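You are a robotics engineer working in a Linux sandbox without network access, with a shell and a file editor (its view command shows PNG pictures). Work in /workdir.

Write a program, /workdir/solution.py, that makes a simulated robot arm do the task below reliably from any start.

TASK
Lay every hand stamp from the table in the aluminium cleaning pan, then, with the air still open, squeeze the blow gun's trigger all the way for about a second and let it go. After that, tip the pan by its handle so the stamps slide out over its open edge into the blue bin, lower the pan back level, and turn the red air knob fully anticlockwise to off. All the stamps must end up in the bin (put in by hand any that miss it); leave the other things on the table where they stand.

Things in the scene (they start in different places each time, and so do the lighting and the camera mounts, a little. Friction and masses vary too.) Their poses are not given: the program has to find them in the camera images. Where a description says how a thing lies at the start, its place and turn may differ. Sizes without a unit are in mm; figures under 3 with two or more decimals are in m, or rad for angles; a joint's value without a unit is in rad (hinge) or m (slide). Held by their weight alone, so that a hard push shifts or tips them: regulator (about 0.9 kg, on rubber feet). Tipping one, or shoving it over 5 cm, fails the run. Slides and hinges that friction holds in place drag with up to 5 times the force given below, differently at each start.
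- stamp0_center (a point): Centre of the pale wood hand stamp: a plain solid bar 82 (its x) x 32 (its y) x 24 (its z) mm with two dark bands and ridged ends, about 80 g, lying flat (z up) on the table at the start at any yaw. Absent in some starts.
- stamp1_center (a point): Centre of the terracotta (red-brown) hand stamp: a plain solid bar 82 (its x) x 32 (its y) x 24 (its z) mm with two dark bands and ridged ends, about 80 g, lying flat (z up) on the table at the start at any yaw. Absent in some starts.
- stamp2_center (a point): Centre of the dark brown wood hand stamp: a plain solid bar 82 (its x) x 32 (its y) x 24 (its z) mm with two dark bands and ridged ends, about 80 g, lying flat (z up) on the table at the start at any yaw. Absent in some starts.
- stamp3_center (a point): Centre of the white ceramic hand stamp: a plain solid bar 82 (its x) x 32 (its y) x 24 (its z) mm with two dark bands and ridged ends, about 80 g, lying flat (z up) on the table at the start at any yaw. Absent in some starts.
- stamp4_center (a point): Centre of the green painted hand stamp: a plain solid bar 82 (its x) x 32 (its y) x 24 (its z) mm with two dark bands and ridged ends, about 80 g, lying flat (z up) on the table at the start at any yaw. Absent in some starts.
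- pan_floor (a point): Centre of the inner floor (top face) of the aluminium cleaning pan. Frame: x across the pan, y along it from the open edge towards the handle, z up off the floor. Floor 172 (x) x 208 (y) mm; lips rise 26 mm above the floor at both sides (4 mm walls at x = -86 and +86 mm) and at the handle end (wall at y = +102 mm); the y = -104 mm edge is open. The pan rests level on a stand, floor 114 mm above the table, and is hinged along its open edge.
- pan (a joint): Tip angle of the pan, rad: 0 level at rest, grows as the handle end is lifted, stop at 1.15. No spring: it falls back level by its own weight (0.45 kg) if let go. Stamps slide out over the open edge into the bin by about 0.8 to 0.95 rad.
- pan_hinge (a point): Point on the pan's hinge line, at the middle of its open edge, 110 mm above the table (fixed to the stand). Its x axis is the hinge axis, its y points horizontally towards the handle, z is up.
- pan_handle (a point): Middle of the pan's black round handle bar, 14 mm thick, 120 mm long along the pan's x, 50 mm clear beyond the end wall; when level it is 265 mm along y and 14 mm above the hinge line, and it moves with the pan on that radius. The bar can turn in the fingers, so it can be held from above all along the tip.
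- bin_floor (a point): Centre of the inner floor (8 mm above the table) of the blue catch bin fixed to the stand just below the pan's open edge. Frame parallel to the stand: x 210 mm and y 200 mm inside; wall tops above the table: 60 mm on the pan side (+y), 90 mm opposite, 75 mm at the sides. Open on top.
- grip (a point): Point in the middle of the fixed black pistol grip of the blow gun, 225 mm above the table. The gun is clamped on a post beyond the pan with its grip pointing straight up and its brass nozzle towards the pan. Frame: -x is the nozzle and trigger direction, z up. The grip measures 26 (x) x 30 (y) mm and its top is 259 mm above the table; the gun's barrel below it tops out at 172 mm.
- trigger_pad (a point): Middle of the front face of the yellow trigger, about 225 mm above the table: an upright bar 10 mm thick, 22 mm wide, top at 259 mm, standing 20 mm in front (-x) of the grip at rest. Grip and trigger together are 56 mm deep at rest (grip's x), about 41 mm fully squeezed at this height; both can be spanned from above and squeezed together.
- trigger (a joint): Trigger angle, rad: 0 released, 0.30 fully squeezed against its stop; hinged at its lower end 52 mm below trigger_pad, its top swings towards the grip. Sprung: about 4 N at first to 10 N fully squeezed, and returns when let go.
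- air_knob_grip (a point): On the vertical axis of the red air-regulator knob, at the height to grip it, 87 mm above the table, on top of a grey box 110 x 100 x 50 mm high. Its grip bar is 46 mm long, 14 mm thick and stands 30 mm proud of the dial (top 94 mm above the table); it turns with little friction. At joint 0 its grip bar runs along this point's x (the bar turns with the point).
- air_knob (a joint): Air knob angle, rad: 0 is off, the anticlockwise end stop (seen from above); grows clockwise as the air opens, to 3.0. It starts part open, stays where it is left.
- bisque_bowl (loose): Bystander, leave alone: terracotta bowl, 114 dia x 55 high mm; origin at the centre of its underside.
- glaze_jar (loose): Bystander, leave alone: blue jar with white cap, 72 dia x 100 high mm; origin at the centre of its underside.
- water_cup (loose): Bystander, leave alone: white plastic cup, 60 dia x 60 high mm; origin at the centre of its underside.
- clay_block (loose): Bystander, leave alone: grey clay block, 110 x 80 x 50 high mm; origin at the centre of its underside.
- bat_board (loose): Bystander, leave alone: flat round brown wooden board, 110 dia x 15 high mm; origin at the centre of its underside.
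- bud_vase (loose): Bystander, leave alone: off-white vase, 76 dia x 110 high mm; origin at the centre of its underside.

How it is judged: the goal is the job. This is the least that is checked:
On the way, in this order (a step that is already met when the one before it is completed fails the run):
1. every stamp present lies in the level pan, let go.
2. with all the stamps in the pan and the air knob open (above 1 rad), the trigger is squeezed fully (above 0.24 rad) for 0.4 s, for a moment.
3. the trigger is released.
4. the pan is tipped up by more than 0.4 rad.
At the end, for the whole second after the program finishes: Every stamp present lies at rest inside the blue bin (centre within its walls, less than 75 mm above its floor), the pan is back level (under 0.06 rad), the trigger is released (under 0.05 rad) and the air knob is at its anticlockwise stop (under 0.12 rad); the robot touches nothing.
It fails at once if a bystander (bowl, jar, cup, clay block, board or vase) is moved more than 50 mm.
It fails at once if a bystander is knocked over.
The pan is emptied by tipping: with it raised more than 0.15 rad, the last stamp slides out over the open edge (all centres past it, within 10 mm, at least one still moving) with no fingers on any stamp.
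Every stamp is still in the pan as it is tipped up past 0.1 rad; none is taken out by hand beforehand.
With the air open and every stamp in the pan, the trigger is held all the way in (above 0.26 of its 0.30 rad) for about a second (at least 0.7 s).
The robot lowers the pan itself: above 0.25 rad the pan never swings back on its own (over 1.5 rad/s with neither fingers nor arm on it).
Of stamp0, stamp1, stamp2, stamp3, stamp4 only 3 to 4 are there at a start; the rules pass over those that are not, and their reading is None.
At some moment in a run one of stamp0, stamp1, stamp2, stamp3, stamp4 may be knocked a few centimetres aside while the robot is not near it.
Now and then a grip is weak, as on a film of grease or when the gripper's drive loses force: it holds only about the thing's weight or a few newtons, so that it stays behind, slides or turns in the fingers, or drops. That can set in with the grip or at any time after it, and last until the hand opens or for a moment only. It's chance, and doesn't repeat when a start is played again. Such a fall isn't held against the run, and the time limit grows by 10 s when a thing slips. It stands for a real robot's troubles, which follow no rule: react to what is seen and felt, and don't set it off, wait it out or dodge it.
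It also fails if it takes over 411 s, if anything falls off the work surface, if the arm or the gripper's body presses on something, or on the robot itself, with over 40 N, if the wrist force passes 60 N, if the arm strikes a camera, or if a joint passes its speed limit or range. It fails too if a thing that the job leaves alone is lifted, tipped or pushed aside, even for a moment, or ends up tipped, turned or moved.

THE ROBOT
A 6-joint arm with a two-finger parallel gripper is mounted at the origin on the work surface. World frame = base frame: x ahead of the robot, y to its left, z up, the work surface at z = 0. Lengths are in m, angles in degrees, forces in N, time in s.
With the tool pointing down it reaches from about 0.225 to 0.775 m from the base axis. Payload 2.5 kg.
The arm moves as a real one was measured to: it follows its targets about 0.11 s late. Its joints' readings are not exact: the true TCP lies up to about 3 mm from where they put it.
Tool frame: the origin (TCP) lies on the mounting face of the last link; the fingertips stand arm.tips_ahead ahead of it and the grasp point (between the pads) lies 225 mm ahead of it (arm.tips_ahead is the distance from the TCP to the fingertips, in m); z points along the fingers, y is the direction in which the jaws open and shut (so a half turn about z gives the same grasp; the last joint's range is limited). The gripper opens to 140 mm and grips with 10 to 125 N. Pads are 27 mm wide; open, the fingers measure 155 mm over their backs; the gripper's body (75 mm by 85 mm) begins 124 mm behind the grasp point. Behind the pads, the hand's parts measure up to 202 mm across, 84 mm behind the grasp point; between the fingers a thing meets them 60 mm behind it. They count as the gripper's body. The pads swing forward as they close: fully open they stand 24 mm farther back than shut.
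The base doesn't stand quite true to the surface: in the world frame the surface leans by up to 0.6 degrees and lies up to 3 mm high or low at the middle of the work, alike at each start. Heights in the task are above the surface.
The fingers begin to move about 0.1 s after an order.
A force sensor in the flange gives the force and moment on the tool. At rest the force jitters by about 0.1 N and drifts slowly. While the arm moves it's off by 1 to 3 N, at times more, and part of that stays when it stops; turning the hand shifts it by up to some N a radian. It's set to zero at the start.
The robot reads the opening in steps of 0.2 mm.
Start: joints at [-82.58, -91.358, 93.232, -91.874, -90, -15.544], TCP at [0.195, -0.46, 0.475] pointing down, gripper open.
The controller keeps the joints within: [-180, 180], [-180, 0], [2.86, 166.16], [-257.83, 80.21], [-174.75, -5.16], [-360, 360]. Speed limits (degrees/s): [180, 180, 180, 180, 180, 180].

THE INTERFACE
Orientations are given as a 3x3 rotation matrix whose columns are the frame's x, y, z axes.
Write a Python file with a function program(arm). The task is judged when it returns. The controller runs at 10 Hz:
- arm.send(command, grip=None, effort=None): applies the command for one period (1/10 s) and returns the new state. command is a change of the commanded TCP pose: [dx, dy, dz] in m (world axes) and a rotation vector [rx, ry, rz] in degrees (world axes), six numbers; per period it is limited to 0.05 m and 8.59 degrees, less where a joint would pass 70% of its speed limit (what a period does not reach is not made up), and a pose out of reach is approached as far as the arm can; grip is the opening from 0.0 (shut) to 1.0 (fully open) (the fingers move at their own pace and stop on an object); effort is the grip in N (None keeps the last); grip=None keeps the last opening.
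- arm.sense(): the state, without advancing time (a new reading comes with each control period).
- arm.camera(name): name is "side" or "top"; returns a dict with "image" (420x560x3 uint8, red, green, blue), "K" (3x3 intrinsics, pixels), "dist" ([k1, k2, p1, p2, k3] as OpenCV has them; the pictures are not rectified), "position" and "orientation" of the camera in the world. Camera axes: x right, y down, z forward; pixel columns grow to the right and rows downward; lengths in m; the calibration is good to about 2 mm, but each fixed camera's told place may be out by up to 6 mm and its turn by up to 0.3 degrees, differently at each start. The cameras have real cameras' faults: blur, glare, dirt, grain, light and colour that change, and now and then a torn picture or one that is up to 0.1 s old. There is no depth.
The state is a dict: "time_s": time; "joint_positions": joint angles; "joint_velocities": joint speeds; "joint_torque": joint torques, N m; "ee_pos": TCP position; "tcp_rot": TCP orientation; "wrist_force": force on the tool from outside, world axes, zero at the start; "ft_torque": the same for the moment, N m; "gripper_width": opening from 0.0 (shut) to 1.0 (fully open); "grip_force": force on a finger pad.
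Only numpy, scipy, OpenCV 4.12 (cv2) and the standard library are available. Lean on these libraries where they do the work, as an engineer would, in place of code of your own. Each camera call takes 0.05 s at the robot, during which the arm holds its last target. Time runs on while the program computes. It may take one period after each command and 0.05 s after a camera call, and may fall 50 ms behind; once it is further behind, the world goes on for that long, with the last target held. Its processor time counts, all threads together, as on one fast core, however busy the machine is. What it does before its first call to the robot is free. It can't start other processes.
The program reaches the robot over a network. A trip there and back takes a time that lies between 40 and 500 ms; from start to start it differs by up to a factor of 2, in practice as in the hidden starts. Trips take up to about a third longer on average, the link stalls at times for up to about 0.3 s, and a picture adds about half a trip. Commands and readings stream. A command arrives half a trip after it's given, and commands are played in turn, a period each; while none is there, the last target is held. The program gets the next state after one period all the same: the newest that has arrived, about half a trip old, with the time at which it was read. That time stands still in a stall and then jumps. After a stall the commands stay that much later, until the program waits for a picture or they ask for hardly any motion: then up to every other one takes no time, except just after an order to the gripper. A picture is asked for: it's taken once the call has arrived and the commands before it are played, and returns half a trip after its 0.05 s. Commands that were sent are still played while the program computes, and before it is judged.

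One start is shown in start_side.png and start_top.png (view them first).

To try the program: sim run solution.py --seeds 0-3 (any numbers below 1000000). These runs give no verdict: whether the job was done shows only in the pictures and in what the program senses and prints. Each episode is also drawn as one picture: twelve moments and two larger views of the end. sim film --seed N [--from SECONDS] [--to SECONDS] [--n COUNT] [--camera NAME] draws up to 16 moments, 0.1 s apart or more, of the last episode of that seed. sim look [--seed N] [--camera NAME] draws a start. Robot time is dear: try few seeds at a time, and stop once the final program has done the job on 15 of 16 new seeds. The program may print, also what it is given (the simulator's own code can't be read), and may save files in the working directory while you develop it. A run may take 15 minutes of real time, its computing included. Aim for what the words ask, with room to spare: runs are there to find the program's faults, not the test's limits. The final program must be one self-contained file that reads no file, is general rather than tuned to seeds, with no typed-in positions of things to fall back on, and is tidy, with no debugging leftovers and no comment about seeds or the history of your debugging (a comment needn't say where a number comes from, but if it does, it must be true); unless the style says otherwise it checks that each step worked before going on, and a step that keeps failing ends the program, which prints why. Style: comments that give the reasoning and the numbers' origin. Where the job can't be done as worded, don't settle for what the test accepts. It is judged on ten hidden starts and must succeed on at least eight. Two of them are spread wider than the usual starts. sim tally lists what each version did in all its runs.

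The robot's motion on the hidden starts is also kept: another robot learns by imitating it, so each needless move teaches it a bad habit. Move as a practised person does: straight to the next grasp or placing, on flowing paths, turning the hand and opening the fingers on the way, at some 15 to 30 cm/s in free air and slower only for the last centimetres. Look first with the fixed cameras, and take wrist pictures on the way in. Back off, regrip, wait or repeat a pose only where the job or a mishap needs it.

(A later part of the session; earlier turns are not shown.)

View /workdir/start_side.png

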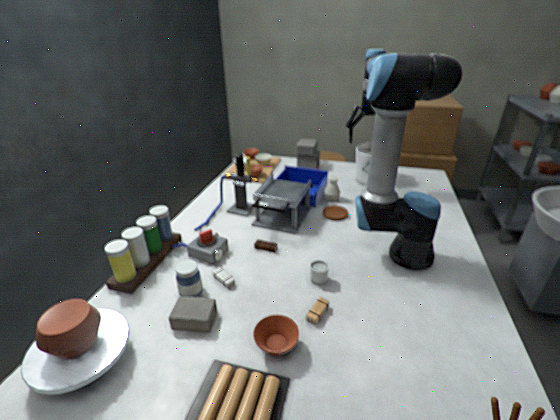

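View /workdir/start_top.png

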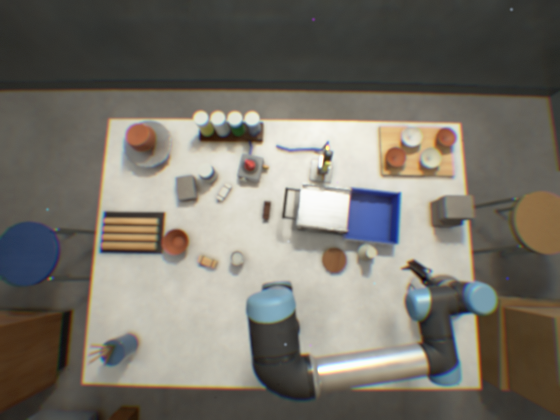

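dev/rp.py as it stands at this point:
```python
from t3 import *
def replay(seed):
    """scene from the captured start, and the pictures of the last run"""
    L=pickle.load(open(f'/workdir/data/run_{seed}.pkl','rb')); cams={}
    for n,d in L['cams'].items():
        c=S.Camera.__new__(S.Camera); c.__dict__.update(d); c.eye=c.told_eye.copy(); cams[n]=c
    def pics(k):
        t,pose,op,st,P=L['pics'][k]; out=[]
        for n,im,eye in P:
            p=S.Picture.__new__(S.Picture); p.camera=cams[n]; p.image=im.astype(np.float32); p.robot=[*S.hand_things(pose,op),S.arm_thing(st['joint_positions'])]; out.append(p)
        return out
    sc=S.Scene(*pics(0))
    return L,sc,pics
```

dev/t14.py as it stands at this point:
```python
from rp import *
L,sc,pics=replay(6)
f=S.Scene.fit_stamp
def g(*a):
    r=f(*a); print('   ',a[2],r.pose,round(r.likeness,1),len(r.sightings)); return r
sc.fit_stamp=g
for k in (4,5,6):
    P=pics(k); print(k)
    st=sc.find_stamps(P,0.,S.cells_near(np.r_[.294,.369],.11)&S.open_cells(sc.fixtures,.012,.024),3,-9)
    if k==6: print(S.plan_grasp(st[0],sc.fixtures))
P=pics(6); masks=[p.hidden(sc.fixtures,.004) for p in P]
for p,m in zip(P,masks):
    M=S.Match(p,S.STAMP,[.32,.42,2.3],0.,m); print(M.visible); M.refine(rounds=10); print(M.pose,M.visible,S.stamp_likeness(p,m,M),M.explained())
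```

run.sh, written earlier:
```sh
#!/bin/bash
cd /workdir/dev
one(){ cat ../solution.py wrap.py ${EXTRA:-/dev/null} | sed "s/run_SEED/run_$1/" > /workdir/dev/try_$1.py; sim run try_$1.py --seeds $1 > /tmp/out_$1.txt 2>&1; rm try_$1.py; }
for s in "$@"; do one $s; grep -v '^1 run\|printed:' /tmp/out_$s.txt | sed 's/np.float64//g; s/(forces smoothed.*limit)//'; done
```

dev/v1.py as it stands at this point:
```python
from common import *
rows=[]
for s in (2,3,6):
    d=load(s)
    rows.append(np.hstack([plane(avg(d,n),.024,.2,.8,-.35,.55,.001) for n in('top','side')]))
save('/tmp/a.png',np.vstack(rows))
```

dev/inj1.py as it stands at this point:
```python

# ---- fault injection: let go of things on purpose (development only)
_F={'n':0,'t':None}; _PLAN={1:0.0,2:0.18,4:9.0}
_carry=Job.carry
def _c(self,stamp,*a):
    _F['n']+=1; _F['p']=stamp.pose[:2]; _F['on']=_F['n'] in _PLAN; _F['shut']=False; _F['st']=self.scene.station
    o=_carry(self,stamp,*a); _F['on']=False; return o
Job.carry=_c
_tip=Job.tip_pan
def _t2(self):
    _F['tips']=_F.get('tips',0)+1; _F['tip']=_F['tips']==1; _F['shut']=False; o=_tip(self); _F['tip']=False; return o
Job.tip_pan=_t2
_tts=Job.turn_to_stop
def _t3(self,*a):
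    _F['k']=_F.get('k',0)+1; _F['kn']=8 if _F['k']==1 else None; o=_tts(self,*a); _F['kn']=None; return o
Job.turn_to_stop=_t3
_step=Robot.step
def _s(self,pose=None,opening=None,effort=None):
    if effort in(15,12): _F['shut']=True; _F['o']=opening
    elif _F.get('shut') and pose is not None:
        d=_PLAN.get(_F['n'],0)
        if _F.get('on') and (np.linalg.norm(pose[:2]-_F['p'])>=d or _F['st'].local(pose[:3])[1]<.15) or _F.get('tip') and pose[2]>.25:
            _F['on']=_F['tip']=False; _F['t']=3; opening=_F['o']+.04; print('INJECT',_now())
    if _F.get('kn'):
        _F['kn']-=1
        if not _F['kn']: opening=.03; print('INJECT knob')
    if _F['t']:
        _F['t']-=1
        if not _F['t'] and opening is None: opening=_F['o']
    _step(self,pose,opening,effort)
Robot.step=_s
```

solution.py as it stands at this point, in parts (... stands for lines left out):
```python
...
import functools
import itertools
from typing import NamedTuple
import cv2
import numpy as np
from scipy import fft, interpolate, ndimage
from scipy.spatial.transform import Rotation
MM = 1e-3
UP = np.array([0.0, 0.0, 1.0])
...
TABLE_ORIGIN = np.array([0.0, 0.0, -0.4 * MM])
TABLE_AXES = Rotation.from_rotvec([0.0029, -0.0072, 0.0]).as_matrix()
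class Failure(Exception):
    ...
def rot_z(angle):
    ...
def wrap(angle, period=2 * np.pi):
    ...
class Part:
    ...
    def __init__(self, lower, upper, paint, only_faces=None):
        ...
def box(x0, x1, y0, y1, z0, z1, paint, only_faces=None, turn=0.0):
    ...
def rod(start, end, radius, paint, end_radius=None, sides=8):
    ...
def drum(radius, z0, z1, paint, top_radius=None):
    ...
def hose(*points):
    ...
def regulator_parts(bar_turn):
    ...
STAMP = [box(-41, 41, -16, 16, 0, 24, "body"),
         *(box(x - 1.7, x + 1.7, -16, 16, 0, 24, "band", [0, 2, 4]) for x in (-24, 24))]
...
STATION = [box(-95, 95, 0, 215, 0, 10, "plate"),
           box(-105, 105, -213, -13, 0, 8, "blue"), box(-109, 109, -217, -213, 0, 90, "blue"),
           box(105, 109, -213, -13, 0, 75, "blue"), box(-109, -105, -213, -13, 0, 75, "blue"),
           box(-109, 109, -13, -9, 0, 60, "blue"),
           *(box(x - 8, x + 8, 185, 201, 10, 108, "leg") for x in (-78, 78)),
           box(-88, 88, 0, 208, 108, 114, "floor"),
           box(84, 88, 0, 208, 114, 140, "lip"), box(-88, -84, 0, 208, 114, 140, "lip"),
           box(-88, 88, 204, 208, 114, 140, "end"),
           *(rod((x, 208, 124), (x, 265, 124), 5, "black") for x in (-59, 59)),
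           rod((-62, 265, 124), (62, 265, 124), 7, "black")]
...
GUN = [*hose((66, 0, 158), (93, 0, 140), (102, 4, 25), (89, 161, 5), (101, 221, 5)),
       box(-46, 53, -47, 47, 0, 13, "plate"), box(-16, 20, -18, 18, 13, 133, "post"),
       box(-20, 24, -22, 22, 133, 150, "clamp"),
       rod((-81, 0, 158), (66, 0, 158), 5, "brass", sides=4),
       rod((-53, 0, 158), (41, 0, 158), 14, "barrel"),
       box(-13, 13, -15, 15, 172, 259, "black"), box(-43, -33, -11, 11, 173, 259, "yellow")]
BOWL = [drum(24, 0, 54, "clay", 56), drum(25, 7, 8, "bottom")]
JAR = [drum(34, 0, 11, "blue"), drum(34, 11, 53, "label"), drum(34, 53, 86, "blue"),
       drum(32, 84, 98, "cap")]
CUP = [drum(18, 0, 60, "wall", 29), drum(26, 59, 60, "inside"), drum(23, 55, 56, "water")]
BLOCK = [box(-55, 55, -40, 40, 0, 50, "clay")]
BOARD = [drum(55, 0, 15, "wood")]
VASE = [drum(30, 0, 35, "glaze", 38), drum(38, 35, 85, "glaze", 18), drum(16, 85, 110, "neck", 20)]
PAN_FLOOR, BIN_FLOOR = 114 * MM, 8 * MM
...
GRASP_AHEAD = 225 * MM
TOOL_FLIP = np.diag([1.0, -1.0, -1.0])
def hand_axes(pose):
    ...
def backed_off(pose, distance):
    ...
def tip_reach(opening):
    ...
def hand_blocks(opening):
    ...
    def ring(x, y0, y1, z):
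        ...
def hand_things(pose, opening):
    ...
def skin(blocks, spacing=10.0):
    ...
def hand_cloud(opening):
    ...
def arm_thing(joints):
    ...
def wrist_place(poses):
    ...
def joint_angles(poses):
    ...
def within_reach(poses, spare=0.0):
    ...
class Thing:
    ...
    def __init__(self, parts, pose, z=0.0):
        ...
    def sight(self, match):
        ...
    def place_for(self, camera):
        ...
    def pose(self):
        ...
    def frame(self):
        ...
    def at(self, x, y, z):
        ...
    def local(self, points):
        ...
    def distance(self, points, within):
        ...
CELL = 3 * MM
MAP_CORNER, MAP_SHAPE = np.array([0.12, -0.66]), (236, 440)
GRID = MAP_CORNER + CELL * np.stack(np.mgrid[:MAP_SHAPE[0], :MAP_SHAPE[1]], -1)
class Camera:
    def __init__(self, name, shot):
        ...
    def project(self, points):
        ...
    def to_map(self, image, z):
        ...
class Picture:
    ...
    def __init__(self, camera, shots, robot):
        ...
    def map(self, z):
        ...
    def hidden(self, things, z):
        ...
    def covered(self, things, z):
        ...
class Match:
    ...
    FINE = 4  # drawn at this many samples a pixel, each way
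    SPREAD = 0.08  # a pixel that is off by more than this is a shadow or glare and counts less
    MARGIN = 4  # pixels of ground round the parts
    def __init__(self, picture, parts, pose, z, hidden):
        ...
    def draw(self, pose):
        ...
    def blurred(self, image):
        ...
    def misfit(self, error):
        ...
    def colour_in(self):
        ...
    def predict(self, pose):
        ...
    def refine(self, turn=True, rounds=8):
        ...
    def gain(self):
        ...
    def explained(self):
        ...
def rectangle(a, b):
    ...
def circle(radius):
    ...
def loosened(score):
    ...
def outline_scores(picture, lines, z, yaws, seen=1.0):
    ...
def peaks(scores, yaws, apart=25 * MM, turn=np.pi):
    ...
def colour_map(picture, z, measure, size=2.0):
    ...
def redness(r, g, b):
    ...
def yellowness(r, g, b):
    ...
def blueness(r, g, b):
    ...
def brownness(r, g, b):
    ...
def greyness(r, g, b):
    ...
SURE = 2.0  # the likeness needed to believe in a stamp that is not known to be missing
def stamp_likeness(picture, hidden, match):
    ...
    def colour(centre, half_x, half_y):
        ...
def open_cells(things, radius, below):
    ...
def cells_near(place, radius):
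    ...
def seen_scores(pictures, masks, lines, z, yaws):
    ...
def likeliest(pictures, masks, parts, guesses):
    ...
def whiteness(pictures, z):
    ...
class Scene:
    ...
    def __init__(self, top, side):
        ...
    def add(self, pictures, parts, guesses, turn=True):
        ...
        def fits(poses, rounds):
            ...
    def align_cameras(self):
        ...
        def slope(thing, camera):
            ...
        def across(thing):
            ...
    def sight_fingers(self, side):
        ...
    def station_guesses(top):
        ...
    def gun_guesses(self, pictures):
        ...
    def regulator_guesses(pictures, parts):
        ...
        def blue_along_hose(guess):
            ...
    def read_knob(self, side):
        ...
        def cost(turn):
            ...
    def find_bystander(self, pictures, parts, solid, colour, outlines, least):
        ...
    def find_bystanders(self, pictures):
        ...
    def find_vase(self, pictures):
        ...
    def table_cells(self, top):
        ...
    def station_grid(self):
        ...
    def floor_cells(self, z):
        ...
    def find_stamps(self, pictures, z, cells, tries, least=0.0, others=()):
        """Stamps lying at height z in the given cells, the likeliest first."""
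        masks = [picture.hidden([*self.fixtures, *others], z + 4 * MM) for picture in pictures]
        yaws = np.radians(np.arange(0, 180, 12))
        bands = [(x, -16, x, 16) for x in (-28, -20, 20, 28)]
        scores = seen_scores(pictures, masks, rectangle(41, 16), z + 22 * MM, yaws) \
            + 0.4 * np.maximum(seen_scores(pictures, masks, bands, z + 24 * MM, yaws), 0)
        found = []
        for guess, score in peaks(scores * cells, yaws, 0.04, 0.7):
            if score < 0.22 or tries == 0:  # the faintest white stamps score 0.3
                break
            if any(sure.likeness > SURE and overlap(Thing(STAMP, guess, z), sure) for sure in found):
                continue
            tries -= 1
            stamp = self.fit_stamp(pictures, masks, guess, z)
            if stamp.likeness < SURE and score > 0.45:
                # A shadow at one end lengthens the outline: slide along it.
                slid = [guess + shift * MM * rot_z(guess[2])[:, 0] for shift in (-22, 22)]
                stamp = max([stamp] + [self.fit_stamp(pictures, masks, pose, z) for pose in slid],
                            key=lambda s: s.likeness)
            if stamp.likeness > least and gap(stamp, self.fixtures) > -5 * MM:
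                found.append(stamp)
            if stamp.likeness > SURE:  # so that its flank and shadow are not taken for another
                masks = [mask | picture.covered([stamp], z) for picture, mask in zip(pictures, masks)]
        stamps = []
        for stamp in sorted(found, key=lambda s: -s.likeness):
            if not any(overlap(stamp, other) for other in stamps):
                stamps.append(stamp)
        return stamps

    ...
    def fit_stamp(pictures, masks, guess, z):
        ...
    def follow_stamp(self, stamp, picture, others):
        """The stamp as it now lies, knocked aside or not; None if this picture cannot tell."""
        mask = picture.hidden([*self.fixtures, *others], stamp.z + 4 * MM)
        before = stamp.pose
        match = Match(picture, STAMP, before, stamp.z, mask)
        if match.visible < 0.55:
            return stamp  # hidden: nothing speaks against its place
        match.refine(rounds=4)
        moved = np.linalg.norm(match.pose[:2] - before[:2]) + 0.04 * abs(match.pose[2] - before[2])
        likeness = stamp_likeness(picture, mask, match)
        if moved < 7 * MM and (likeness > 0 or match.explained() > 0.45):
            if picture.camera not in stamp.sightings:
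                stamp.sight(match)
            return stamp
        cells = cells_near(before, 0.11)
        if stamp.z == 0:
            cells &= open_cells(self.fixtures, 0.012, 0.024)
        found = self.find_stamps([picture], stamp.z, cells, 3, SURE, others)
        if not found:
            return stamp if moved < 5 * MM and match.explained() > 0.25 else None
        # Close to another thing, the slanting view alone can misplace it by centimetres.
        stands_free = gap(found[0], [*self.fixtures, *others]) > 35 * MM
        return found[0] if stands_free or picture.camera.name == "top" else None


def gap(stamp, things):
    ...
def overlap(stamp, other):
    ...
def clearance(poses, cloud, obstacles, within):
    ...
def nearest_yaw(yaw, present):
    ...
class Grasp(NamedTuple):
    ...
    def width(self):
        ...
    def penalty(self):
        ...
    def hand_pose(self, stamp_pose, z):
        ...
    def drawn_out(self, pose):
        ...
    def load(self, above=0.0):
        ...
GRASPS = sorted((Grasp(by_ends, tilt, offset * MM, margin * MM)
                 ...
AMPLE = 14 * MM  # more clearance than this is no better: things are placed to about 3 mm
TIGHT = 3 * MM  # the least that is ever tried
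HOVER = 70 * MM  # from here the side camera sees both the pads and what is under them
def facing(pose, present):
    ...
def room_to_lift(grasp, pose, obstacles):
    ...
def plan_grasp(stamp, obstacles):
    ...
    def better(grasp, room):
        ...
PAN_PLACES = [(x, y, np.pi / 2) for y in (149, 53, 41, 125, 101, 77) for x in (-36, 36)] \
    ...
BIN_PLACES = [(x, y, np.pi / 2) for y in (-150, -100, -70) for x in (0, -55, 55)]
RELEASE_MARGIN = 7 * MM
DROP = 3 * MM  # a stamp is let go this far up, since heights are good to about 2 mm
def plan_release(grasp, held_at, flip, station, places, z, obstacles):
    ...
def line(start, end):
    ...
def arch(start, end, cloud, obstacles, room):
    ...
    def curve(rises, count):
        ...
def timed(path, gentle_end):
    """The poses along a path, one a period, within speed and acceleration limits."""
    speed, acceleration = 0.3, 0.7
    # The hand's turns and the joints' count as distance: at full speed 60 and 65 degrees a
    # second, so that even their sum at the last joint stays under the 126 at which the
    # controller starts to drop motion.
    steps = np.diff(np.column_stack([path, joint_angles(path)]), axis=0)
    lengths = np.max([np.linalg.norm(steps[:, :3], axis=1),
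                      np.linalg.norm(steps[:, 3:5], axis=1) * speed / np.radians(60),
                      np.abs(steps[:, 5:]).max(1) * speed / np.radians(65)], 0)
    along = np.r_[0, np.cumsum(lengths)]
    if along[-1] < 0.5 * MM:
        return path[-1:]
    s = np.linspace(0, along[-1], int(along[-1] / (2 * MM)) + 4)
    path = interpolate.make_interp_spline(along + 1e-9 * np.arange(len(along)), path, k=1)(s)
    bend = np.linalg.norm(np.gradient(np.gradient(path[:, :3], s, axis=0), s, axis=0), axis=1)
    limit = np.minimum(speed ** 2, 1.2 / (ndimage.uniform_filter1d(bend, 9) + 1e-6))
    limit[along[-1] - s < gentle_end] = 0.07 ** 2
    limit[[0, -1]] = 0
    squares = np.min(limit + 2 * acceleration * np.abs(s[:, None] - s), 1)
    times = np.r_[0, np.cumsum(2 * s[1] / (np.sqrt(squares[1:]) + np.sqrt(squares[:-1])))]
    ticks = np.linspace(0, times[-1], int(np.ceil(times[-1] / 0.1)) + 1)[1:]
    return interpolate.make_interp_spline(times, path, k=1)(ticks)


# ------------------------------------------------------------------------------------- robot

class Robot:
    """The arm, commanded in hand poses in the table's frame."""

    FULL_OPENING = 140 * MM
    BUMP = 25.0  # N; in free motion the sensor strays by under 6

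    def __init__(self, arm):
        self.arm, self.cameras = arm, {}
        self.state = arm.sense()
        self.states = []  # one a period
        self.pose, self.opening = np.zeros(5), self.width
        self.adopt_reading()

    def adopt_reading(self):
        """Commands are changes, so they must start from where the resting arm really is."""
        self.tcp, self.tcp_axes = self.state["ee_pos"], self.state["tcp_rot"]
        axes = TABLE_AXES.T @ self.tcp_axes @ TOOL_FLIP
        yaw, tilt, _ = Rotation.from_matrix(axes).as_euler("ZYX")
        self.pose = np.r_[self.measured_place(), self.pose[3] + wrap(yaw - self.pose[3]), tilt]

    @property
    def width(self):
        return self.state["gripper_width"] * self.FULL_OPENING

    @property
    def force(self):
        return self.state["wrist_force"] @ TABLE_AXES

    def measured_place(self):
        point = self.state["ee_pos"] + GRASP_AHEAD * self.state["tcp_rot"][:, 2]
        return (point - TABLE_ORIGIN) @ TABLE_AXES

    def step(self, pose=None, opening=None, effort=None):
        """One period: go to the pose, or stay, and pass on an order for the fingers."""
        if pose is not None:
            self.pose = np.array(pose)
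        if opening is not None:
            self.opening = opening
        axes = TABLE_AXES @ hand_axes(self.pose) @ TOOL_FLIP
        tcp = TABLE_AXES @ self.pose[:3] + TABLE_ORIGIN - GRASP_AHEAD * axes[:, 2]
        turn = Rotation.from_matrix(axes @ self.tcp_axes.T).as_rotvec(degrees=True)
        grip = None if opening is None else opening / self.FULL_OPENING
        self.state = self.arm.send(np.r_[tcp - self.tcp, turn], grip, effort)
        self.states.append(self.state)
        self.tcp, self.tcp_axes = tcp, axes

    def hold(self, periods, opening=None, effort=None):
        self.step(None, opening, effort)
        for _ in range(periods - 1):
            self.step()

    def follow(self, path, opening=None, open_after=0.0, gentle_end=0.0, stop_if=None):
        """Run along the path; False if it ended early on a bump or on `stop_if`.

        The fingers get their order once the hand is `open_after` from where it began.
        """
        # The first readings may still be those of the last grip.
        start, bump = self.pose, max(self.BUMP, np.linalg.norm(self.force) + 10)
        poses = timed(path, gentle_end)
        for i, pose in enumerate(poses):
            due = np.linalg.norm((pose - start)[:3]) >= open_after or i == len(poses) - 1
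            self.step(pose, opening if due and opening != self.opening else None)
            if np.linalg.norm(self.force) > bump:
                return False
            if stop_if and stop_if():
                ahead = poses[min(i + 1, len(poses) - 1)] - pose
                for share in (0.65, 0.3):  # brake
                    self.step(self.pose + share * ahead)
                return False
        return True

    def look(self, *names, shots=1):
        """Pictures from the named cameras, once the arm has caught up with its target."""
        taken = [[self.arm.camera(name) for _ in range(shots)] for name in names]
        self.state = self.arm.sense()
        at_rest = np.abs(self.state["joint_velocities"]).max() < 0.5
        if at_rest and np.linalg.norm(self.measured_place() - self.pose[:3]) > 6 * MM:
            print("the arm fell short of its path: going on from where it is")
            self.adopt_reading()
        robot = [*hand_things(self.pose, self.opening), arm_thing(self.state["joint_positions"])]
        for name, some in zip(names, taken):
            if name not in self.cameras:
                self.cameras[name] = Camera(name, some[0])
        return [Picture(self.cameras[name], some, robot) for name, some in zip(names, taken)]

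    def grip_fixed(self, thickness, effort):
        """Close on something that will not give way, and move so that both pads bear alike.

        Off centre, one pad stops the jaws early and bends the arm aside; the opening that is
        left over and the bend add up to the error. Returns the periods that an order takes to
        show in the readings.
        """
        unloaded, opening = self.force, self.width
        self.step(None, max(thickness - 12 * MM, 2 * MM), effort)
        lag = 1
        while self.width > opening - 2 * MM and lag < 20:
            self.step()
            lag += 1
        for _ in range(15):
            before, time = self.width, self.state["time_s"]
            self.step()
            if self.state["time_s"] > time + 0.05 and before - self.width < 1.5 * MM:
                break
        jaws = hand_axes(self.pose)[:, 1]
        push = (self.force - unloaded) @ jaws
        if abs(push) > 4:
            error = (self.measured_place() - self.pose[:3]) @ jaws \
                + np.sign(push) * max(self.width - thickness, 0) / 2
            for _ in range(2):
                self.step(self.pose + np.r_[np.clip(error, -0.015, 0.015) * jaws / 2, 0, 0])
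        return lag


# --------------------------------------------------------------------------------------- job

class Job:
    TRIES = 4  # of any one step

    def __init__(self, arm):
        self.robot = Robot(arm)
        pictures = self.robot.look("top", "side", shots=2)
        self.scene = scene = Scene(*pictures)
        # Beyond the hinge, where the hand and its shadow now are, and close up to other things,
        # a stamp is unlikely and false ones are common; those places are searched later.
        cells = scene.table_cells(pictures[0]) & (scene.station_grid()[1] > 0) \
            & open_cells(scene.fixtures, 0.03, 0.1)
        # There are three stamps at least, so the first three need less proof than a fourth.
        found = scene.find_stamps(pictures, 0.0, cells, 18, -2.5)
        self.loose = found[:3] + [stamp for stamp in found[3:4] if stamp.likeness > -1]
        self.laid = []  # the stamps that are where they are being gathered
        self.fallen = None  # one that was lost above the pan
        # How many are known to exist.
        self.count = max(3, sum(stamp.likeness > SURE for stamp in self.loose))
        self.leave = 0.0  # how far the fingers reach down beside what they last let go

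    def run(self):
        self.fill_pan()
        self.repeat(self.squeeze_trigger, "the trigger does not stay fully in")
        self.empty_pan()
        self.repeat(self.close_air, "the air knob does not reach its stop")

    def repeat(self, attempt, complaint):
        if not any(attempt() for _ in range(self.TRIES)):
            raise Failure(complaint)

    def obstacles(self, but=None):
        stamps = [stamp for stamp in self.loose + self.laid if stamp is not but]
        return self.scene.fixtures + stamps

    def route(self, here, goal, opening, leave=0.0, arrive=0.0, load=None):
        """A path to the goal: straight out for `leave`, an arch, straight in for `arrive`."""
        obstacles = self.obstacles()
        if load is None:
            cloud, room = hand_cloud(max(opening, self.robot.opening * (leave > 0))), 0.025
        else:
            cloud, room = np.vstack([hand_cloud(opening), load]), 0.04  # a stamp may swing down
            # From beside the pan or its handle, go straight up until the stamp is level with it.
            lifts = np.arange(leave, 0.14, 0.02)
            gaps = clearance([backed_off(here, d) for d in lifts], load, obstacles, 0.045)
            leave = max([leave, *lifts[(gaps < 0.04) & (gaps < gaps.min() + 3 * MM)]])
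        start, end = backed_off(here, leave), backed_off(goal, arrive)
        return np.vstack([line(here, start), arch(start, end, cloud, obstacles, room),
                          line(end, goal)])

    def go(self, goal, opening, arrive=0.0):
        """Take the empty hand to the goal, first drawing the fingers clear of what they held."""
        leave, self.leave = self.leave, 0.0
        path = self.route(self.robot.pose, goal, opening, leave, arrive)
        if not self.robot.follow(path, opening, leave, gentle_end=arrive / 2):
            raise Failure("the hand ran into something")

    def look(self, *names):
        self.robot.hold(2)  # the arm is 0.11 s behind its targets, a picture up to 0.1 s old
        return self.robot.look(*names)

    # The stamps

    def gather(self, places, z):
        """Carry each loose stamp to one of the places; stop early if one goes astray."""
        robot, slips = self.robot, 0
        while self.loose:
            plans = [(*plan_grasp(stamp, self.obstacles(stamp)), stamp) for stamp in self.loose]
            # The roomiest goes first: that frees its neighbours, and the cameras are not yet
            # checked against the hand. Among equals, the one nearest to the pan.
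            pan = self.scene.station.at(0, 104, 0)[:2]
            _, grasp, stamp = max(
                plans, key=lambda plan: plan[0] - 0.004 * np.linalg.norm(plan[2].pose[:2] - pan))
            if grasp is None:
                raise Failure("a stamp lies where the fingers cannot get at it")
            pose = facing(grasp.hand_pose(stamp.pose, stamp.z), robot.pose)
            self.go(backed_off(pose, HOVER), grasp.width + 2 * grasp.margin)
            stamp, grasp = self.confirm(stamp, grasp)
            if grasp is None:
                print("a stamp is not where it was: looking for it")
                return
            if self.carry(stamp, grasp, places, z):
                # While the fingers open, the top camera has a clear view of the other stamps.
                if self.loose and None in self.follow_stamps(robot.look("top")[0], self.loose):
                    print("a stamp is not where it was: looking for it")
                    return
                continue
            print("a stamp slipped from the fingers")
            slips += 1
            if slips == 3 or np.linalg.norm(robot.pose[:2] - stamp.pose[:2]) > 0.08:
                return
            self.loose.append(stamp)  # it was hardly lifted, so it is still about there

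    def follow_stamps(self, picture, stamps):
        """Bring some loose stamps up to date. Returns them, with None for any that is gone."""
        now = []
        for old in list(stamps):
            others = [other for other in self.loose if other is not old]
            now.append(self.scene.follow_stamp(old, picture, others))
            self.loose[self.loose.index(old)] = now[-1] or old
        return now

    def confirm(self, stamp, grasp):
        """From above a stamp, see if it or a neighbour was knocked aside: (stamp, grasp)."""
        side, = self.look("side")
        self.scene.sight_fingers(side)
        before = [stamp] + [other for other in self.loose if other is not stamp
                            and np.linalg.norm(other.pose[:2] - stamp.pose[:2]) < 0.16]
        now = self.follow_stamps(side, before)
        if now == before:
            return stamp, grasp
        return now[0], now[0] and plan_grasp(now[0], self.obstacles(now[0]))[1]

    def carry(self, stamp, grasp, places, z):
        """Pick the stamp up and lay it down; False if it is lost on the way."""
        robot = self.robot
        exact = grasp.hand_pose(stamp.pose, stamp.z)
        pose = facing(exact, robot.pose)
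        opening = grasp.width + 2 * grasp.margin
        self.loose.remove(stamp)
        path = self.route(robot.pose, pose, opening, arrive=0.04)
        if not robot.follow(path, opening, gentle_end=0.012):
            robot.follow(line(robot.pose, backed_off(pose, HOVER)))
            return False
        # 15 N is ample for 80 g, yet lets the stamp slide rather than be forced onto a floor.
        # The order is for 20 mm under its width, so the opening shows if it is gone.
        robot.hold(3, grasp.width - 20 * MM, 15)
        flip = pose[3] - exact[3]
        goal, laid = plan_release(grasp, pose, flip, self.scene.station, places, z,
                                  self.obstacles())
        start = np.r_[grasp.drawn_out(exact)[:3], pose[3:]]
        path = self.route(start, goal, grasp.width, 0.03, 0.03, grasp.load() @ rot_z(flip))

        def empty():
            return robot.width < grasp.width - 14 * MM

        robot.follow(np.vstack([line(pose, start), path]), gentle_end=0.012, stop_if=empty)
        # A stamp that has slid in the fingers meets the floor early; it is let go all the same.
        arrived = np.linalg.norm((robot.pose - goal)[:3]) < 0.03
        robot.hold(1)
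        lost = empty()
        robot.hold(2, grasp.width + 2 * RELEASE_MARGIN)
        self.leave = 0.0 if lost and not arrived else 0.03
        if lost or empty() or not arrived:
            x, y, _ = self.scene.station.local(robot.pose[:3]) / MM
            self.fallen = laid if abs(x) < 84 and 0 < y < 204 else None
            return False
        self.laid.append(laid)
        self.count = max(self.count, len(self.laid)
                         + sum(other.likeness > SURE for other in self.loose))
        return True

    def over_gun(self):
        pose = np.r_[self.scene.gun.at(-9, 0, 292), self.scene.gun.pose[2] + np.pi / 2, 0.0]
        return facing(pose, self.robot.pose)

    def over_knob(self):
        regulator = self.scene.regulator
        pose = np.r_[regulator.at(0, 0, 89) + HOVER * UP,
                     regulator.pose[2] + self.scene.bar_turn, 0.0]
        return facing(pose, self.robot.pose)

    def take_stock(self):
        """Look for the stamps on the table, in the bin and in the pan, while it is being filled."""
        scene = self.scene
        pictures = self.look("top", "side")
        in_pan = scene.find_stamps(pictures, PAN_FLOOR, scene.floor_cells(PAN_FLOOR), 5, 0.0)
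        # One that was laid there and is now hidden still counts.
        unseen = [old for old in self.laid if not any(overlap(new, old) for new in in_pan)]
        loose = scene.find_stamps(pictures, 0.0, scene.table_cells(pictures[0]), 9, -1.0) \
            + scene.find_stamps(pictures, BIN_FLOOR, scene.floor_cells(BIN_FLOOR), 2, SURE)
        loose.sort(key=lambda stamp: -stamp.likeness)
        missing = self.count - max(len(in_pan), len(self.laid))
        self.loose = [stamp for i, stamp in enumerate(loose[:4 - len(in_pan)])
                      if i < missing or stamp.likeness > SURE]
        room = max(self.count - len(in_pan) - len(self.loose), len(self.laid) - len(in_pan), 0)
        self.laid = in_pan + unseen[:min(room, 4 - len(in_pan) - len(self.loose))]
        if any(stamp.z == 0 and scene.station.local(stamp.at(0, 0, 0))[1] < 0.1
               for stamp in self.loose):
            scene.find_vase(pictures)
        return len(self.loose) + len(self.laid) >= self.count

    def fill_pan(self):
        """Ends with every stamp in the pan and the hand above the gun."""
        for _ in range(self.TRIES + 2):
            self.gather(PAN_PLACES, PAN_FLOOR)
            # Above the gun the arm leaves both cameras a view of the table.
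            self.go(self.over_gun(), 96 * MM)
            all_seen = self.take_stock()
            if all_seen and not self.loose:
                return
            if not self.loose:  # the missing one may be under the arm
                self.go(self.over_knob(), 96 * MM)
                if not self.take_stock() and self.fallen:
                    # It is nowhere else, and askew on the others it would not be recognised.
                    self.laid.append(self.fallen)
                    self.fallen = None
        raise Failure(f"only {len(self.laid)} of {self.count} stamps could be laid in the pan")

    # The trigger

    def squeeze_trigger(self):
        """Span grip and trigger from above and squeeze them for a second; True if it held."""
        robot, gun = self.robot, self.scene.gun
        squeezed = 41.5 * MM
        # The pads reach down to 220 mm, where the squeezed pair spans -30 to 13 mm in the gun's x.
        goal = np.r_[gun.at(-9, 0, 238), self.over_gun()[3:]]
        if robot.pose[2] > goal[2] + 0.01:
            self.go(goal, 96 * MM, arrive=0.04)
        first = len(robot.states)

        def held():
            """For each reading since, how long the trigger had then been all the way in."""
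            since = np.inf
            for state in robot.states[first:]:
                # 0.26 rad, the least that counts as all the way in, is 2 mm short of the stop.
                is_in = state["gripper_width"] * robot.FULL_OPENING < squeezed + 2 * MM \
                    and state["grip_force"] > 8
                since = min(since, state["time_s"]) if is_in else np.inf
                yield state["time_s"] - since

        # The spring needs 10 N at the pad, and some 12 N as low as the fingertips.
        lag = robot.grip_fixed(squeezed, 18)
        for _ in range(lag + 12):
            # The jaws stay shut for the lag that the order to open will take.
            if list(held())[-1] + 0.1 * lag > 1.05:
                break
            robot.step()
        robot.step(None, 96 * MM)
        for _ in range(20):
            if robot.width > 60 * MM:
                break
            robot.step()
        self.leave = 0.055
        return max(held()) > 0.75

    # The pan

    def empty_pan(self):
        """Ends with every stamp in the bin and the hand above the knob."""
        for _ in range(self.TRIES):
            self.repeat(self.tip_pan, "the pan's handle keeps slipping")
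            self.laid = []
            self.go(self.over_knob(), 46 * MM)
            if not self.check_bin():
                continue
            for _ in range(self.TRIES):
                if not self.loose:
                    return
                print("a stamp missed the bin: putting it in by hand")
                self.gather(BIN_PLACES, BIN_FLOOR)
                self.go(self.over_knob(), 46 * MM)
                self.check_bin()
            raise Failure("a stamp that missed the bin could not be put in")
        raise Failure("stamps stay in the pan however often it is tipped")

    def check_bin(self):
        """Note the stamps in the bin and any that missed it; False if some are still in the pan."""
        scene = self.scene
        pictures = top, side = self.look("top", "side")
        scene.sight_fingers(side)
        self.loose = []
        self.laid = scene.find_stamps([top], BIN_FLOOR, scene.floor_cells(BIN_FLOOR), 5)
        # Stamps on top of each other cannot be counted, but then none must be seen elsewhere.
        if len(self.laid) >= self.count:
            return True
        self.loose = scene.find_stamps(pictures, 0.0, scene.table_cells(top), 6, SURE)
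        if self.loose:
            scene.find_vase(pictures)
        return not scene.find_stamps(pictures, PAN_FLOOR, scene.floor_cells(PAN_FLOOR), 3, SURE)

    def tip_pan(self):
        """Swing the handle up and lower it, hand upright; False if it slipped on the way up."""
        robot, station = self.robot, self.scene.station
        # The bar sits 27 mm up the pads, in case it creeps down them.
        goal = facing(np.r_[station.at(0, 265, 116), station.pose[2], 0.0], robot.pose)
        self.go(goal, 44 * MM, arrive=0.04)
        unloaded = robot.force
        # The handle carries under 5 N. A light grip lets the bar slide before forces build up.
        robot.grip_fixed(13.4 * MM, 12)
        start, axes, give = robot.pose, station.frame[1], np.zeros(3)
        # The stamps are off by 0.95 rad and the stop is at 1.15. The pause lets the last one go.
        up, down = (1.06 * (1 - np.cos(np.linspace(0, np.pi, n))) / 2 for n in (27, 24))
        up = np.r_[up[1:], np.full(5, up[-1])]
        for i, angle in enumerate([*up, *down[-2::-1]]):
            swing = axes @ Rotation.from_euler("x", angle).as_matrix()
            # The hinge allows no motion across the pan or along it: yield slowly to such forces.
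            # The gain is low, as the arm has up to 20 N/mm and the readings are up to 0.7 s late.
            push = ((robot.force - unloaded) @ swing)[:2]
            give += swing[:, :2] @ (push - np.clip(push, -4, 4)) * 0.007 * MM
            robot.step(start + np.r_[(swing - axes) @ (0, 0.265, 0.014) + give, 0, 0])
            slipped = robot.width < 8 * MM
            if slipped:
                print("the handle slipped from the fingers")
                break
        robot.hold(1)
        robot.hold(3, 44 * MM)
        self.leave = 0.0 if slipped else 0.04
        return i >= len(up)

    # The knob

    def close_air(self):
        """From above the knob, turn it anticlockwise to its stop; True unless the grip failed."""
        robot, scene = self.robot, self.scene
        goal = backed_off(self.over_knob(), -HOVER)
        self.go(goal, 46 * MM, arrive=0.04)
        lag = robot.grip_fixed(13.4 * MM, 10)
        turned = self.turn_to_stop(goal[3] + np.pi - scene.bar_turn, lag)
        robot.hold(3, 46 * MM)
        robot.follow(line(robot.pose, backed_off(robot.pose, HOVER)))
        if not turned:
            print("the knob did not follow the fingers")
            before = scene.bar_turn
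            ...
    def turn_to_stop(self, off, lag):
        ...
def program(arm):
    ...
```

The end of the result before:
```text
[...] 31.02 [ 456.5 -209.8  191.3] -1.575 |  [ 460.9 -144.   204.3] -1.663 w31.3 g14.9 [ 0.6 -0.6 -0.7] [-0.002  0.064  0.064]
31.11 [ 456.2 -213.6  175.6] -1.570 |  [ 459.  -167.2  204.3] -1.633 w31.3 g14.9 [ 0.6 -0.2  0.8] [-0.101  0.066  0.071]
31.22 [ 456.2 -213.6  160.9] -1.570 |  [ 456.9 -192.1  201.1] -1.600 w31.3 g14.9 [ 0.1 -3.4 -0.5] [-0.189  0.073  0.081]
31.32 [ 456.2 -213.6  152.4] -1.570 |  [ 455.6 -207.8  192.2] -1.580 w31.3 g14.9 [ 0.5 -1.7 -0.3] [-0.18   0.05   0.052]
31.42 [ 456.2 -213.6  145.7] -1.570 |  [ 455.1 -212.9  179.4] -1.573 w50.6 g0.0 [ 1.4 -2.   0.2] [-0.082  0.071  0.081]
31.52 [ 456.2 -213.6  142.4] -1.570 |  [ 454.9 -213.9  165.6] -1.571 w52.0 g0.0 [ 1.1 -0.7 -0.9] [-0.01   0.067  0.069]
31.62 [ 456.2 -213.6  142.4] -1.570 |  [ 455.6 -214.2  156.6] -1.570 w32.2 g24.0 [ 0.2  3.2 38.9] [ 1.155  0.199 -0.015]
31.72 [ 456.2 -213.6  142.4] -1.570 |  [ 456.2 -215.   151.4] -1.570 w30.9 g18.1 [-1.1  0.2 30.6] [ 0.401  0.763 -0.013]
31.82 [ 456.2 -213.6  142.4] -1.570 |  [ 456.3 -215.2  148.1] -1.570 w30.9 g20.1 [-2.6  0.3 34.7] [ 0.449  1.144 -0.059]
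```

```bash
cd /workdir; python3 - <<'E'
s=open('solution.py').read()
a=s.index("        start, axes, give = robot.pose"); b=s.index("    # The knob\n")
s=s[:a]+'''        start, axes, give = robot.pose, station.frame[1], np.zeros(3)

        def swing_to(angle):
            """The hinge allows no motion across the pan or along it: yield to such forces."""
            swing = axes @ Rotation.from_euler("x", angle).as_matrix()
            for _ in range(10):
                push = ((robot.force - unloaded) @ swing)[:2]
                # The gain is low: the arm has some 10 N/mm, the readings are up to 0.7 s late.
                give[:] += swing[:, :2] @ (push - np.clip(push, -4, 4)) * 0.012 * MM
                robot.step(start + np.r_[(swing - axes) @ (0, 0.265, 0.014) + give, 0, 0])
                if np.linalg.norm(push) < 28:  # or else stay at this angle until it has eased
                    break

        def ramp(periods):
            return (1 - np.cos(np.linspace(0, np.pi, periods + 1)[1:])) / 2

        # The stamps are off by 0.95 rad and the stop is at 1.15. The pause lets the last one go.
        for angle in 1.06 * np.r_[ramp(29), np.ones(4)]:
            swing_to(angle)
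            tipped = angle < 0.2 or 8 * MM < robot.width < 16 * MM
            if not tipped:
                print("the handle slipped in the fingers")
                break
        # A bar that has prised the pads apart would jam the swing, so it is brought back as well.
        for angle in angle * (1 - ramp(8 + int(17 * angle))):
            if robot.width < 8 * MM or (robot.width > 16 * MM and angle < 0.2):
                break
            swing_to(angle)
        robot.hold(1)
        self.leave = 0.04 * (robot.width > 8 * MM)
        robot.hold(3, 44 * MM)
        return tipped

'''+s[b:]
open('solution.py','w').write(s)
E
cd dev; cat > t14.py <<'E'
from rp import *
L,sc,pics=replay(sys.argv[1]); g=np.array(eval(sys.argv[2])); ims=[]
P=pics(int(sys.argv[3])); masks=[p.hidden(sc.fixtures,.004) for p in P]
for p,m in zip(P,masks):
    M=S.Match(p,S.STAMP,g,0.,m); print(M.visible); M.refine(rounds=5); print(M.pose,M.visible,S.stamp_likeness(p,m,M),M.explained())
    uv=p.camera.project(np.r_[g[:2],0]).astype(int); c=(uv[0]-40,uv[0]+40,uv[1]-40,uv[1]+40)
    ims+=[draw(S,p,[],c,5),draw(S,p,sc.fixtures+[S.Thing(S.STAMP,M.pose)],c,5)]
save('/tmp/a.png',np.hstack(ims)); print(sc.station.local(np.r_[g[:2],0]))
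E
python3 t14.py 105 "[.4632,-.1199,0]" 0
```

View /tmp/a.png

```text
0.36875
[ 0.449 -0.115  0.023] 0.36875 -8.550999913630815 0.003983746859283285
0.6349206349206349
[ 0.462 -0.12  -0.   ] 0.6349206349206349 0.40091266655672797 0.5465715227597633
[0.042 0.243 0.   ]
```

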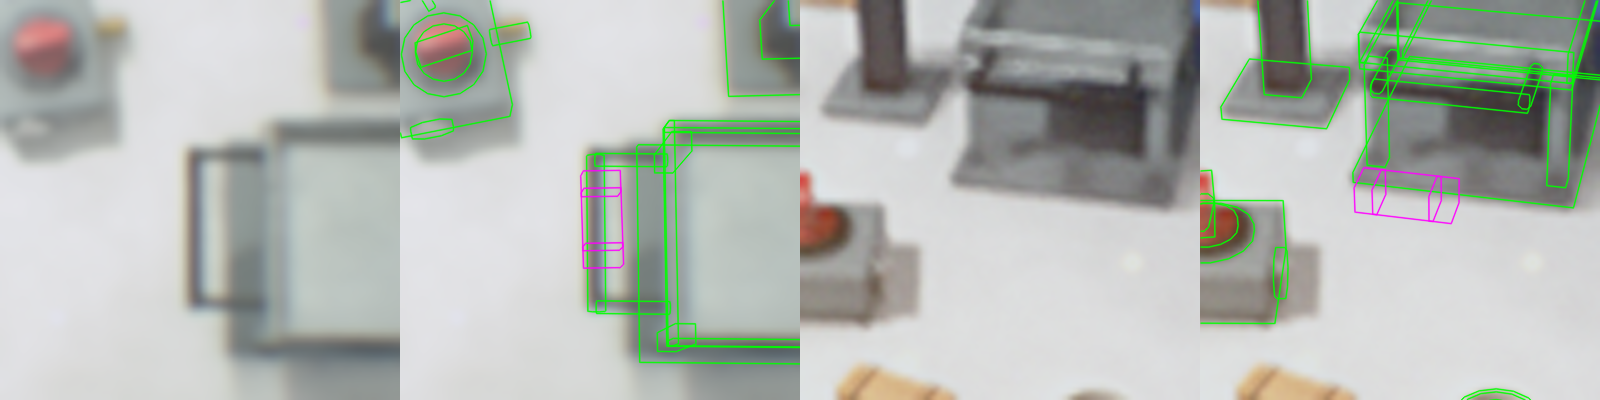

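```bash
cd /workdir; python3 - <<'E'
s=open('solution.py').read()
def rep(a,b):
    global s
    assert s.count(a)==1,(s.count(a),a)
    s=s.replace(a,b)
rep("*others], z + 4 * MM)","*others], z + MM)")
rep("stamp.z + 4 * MM)","stamp.z + MM)")
rep('''        self.loose = found[:3] + [stamp for stamp in found[3:4] if stamp.likeness > -1]
''','''        self.loose = found[:3] + [stamp for stamp in found[3:4] if stamp.likeness
                                  > (-1 if len(stamp.sightings) == 2 else SURE)]
''')
open('solution.py','w').write(s)
E
cd dev; python3 t3.py 0 60 | head -60| sed 's/dis.*\] L/L/; s/\] .*//; s/ [0-9.]*\/\([0-9.]*\)\/[0-9.]*s L//' | paste - - - - -; sed -i "s/_PLAN={1:0.0,2:0.18,4:9.0}/_PLAN={1:0.10,3:0.2}/; s/ or _F\['st'\].local(pose\[:3\])\[1\]<.15//" inj1.py;  EXTRA=inj1.py ./run.sh 105 106
```

```text
0 [13.2 11.7 10.8	1 [17.7 14.8 11.4	2 [16.1 14.8 10.9  7.3	3 [15.6 12.9  0.4	4 [12.3 11.9  8.2
5 [15.1 14.6 13.3	6 [14.1 10.4 10.   1.4	7 [14.9  9.7  9.1  4.2	8 [18.4 17.9 15. 	9 [15.7 12.5 12.2 -1.8 -2.1
10 [14.4  9.2  8.4	11 [15.7 14.  13.5	12 [14.1  8.5  1. 	13 [15.6 15.4 12.9  7. 	14 [15.1 14.4 14.2  5.5
15 [16.3 11.6  5.8	16 [15.2  6.9  4.4	17 [18.1 14.2 13.9  5.1	18 [17.6 16.5  9.2	19 [16.9 10.4 10.1 -1.7
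20 [14.3 14.1 13.8  4.6	21 [15.2 11.8 11.2  6.3	22 [16.1 14.1 14.1	23 [13.8 12.9  6.8	24 [15.9 15.3 10.7
25 [15.1 14.1 12.   9.8	26 [16.9 14.9 13.3	27 [12.2 11.2  6.8	28 [15.6 15.  12.8  7.4 -1.9	29 [14.6 14.3 12.8
30 [14.9 14.8 14.8  6.  -1.3	31 [17.  15.  10.3	32 [14.8 14.5 13.8  6.9 -1.2	33 [16.7 16.6 12.4  7.3	34 [14.1  8.   7.8  3.3
35 [17.7 12.7 12.2  9.9	36 [13.7 12.1 11.8  3.8 -2. 	37 [13.4 13.2 12.   7.4	38 [14.  10.4  9.4  3.1	39 [14.8 12.6 12.1  8.4
40 [13.9 13.3  7.4	41 [14.  13.5  9.4	42 [11.9  9.9  9.2  3.8	43 [16.6 15.9 13.9  6.1	44 [14.3 13.2  8.6  6.4
45 [15.8 11.7  6.9	46 [15.3 14.6 11.6	47 [13.2 11.6  6. 	48 [15.8 13.3 10.9  9.9	49 [16.3 15.6  3.8
50 [17.1 16.1 12.9  1.8	51 [15.9 12.1  9.8	52 [14.3 14.3 13.5  6.4	53 [12.7 11.5 11.1  9.  -2.4	54 [15.9 12.8 12.2  3.5
55 [15.7 11.9  2.7	56 [16.8 14.6 10.1  3.8	57 [15.8 10.5  7.9	58 [17.4 16.  13.   7.1	59 [12.7 11.8  9.1  4.2
seed 105: ran (82.15 s, 5.15 s of it while the program computed)
  peaks : {'wrist_N': 40.45, 'joint_speed': 0.51}
      2.7-  2.8 read_knob 1.44
      0.0-  3.2 __init__ ([([477.2, 153.9, 166.3], 17.0), ([413.0, 288.8, 127.8], 14.5), ([501.4, 321.5, 49.2], 13.0)], 8)
      6.7-  6.7 sight_fingers (1, [1.0, 2.8, -1.8], [[0.4, -0.3]])
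    INJECT 8.6333
      6.7-  9.8 carry (False, ('S', 0, 0, 16, 0.0, [-36.0, 149.0]), 'F', 4.8)
    a stamp slipped from the fingers
     11.1- 12.9 take_stock (True, 'count', 3, 'laid', [], 'loose', [([434.4, 50.1, 143.3], 0.0, 16.6), ([411.1, 289.3, 127.9], 0.0, 13.7), ([499.9, 321.9, 49.1], 0.0, 13.1)])
     15.5- 15.5 sight_fingers (2, [1.2, 3.0, -2.1], [[-0.1, -1.0]])
     15.5- 19.0 carry (True, ('S', 0, 0, 16, 0.0, [-36.0, 149.0]), 'F', 3.9)
     22.6- 22.6 sight_fingers (3, [1.4, 3.5, -1.8], [[-0.7, -0.1]])
    INJECT 24.8917
     22.6- 26.3 carry (False, ('S', 0, 0, 16, 0.0, [36.0, 149.0]), 'F', 6.0)
    a stamp slipped from the fingers
     27.6- 29.2 take_stock (True, 'count', 3, 'laid', [([-37.5, 149.2], 12.6)], 'loose', [([411.7, 289.9, 127.6], 0.0, 13.7), ([503.6, 63.4, 75.8], 0.0, 11.0)])
     32.7- 32.7 sight_fingers (4, [1.4, 3.4, -1.8], [[0.1, 0.2]])
     32.7- 32.8 follow_stamp ('moved', 'side', [-35.4, 7.2, 0.8], 5.6)
     32.8- 37.2 carry (True, ('S', 0, 0, 16, 0.0, [36.0, 149.0]), 'F', 3.5)
     40.4- 40.4 sight_fingers (4, [1.4, 3.4, -1.8], [[0.1, 0.2]])
     40.4- 44.5 carry (True, ('E', 20, 0, 16, 0.0, [-36.0, 41.0]), 'F', 8.1)
     46.8- 48.4 take_stock (True, 'count', 3, 'laid', [([-37.4, 148.3], 11.9), ([33.0, 164.5], 9.7), ([-39.5, 47.5], 1.7)], 'loose', [])
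     49.1- 49.8 grip_fixed ('lag', 4, 'w', 40.5, 'shift', [0.0, 0.0], 'F', 8.9)
     48.4- 50.9 squeeze_trigger (True, 'held', 1.0, 'wmin', 40.5, 'F', 8.9)
     53.6- 54.4 grip_fixed ('lag', 4, 'w', 13.2, 'shift', [0.0, -2.5], 'F', 26.7)
    INJECT 55.8
    the handle slipped in the fingers
     50.9- 58.2 tip_pan (False, 'F', 37.8)
     59.6- 60.4 grip_fixed ('lag', 4, 'w', 13.2, 'shift', [0.0, -2.5], 'F', 26.9)
     58.2- 67.2 tip_pan (True, 'F', 40.5)
     70.1- 70.1 sight_fingers (4, [1.4, 3.4, -1.8], [[0.1, 0.2]])
     69.2- 70.6 check_bin (True, 'count', 3, 'bin', [14.1, 10.9], 'loose', [])
     71.5- 72.1 grip_fixed ('lag', 4, 'w', 13.4, 'shift', [0.0, 0.0], 'F', 1.3)
    INJECT knob
     72.1- 73.2 turn_to_stop (False, 'past', (-0.541), 'Tz', -0.13, (-0.09), 'F', 6.1)
    the knob did not follow the fingers
     74.8- 74.8 read_knob 1.09
     76.2- 76.8 grip_fixed ('lag', 4, 'w', 15.5, 'shift', [0.0, 0.0], 'F', 3.3)
     76.8- 79.6 turn_to_stop (True, 'past', (0.067), 'Tz', -0.27, (-0.33), 'F', 6.5)
seed 105 drawn, picture: /workdir/dev/pics/film_78_105.png
seed 106: ran (97.75 s, 4.81 s of it while the program computed)
  peaks : {'wrist_N': 46.42, 'joint_speed': 0.5}
      3.0-  3.1 read_knob 2.29
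      0.0-  3.4 __init__ ([([538.0, 214.2, 10.8], 17.6), ([585.5, 320.2, 72.3], 14.6), ([408.6, 311.0, 52.6], 10.9), ([405.3, 205.8, -0.9], 7.7)], 8)
      7.4-  7.4 sight_fingers (1, [-0.7, -0.7, -2.1], [[0.3, -0.9]])
    INJECT 9.5083
      7.4- 10.8 carry (False, ('S', 0, 0, 16, 0.0, [-36.0, 149.0]), 'F', 5.6)
    a stamp slipped from the fingers
     12.4- 14.2 take_stock (np.True_, 'count', np.int64(4), 'laid', [], 'loose', [([537.0, 215.7, 10.7], 0.0, 17.4), ([584.5, 322.1, 72.6], 0.0, 14.3), ([407.8, 312.8, 53.2], 0.0, 10.4), ([391.6, 71.6, 150.1], 0.0, 8.8)])
     17.0- 17.0 sight_fingers (2, [-0.5, -0.5, -2.6], [[0.1, -1.4]])
     17.0- 20.6 carry (True, ('S', 0, 0, 16, 0.0, [-36.0, 149.0]), 'F', 3.8)
     24.2- 24.2 sight_fingers (2, [-0.5, -0.5, -2.6], [[0.1, -1.4]])
    INJECT 26.5
     24.2- 27.7 carry (False, ('S', 0, 0, 16, 0.0, [36.0, 149.0]), 'F', 5.9)
    a stamp slipped from the fingers
     29.2- 30.9 take_stock (np.True_, 'count', np.int64(4), 'laid', [([-37.2, 147.7], 4.8)], 'loose', [([584.4, 322.8, 72.7], 0.0, 14.5), ([408.1, 313.5, 53.0], 0.0, 10.0), ([457.6, 5.7, 55.3], 0.0, 8.3)])
     34.4- 34.4 sight_fingers (3, [-0.3, -1.1, -2.7], [[-0.5, 1.0]])
     34.4- 38.7 carry (True, ('S', 0, 0, 16, 0.0, [36.0, 149.0]), 'F', 5.0)
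     41.6- 41.6 sight_fingers (3, [-0.3, -1.1, -2.7], [[-0.5, 1.0]])
     41.6- 45.3 carry (True, ('S', 0, 0, 16, 0.0, [-36.0, 53.0]), 'F', 5.1)
     45.8- 45.9 follow_stamp ('moved', 'top', [39.4, 13.1, 2.8], 11.1)
     49.7- 49.7 sight_fingers (3, [-0.3, -1.1, -2.7], [[-0.5, 1.0]])
     49.7- 54.5 carry (True, ('E', 20, 0, 16, 0.0, [36.0, 41.0]), 'F', 5.5)
     56.7- 58.4 take_stock (np.True_, 'count', np.int64(4), 'laid', [([33.8, 150.2], 7.1), ([33.2, 37.7], 5.7), ([-37.2, 147.7], 4.8), ([-36.0, 53.0], -9.0)], 'loose', [])
     59.1- 60.1 grip_fixed ('lag', 5, 'w', 39.7, 'shift', [-1.3, 0.2], 'F', 21.7)
     58.4- 60.9 squeeze_trigger (True, 'held', 1.0, 'wmin', 39.7, 'F', 21.7)
     63.6- 64.5 grip_fixed ('lag', 5, 'w', 14.2, 'shift', [0.0, 2.9], 'F', 26.1)
    INJECT 65.8917
    the handle slipped in the fingers
     60.9- 68.8 tip_pan (False, 'F', 45.3)
     70.2- 71.1 grip_fixed ('lag', 5, 'w', 14.2, 'shift', [0.0, 2.9], 'F', 25.7)
     68.8- 78.0 tip_pan (True, 'F', 42.1)
     80.7- 80.7 sight_fingers (4, [-0.1, -1.1, -3.0], [[0.0, -1.6]])
     79.5- 81.2 check_bin (True, 'count', np.int64(4), 'bin', [12.1, 9.9, 8.1], 'loose', [])
     82.1- 82.8 grip_fixed ('lag', 5, 'w', 14.4, 'shift', [0.0, 0.0], 'F', 6.8)
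    INJECT knob
     82.8- 84.0 turn_to_stop (False, 'past', (-1.274), 'Tz', -0.11, (-0.03), 'F', 9.8)
    the knob did not follow the fingers
     85.7- 85.7 read_knob 1.59
     86.8- 87.5 grip_fixed ('lag', 5, 'w', 17.6, 'shift', [0.0, 0.0], 'F', 8.7)
     87.5- 87.6 turn_to_stop (False, 'past', (-1.58), 'Tz', -0.15, (-0.15), 'F', 8.4)
    the knob did not follow the fingers
     89.3- 89.3 read_knob 1.54
     90.3- 91.0 grip_fixed ('lag', 5, 'w', 17.8, 'shift', [0.0, 0.0], 'F', 9.2)
     91.0- 91.1 turn_to_stop (False, 'past', (-1.53), 'Tz', -0.15, (-0.15), 'F', 8.9)
    the knob did not follow the fingers
     92.8- 92.9 read_knob 1.49
     93.8- 94.5 grip_fixed ('lag', 5, 'w', 17.6, 'shift', [0.0, 0.0], 'F', 8.3)
     94.5- 94.5 turn_to_stop (False, 'past', (-1.48), 'Tz', -0.16, (-0.16), 'F', 8.2)
    the knob did not follow the fingers
     96.2- 96.3 read_knob 1.49
    Stopped: the air knob does not reach its stop
seed 106 drawn, picture: /workdir/dev/pics/film_79_106.png
```

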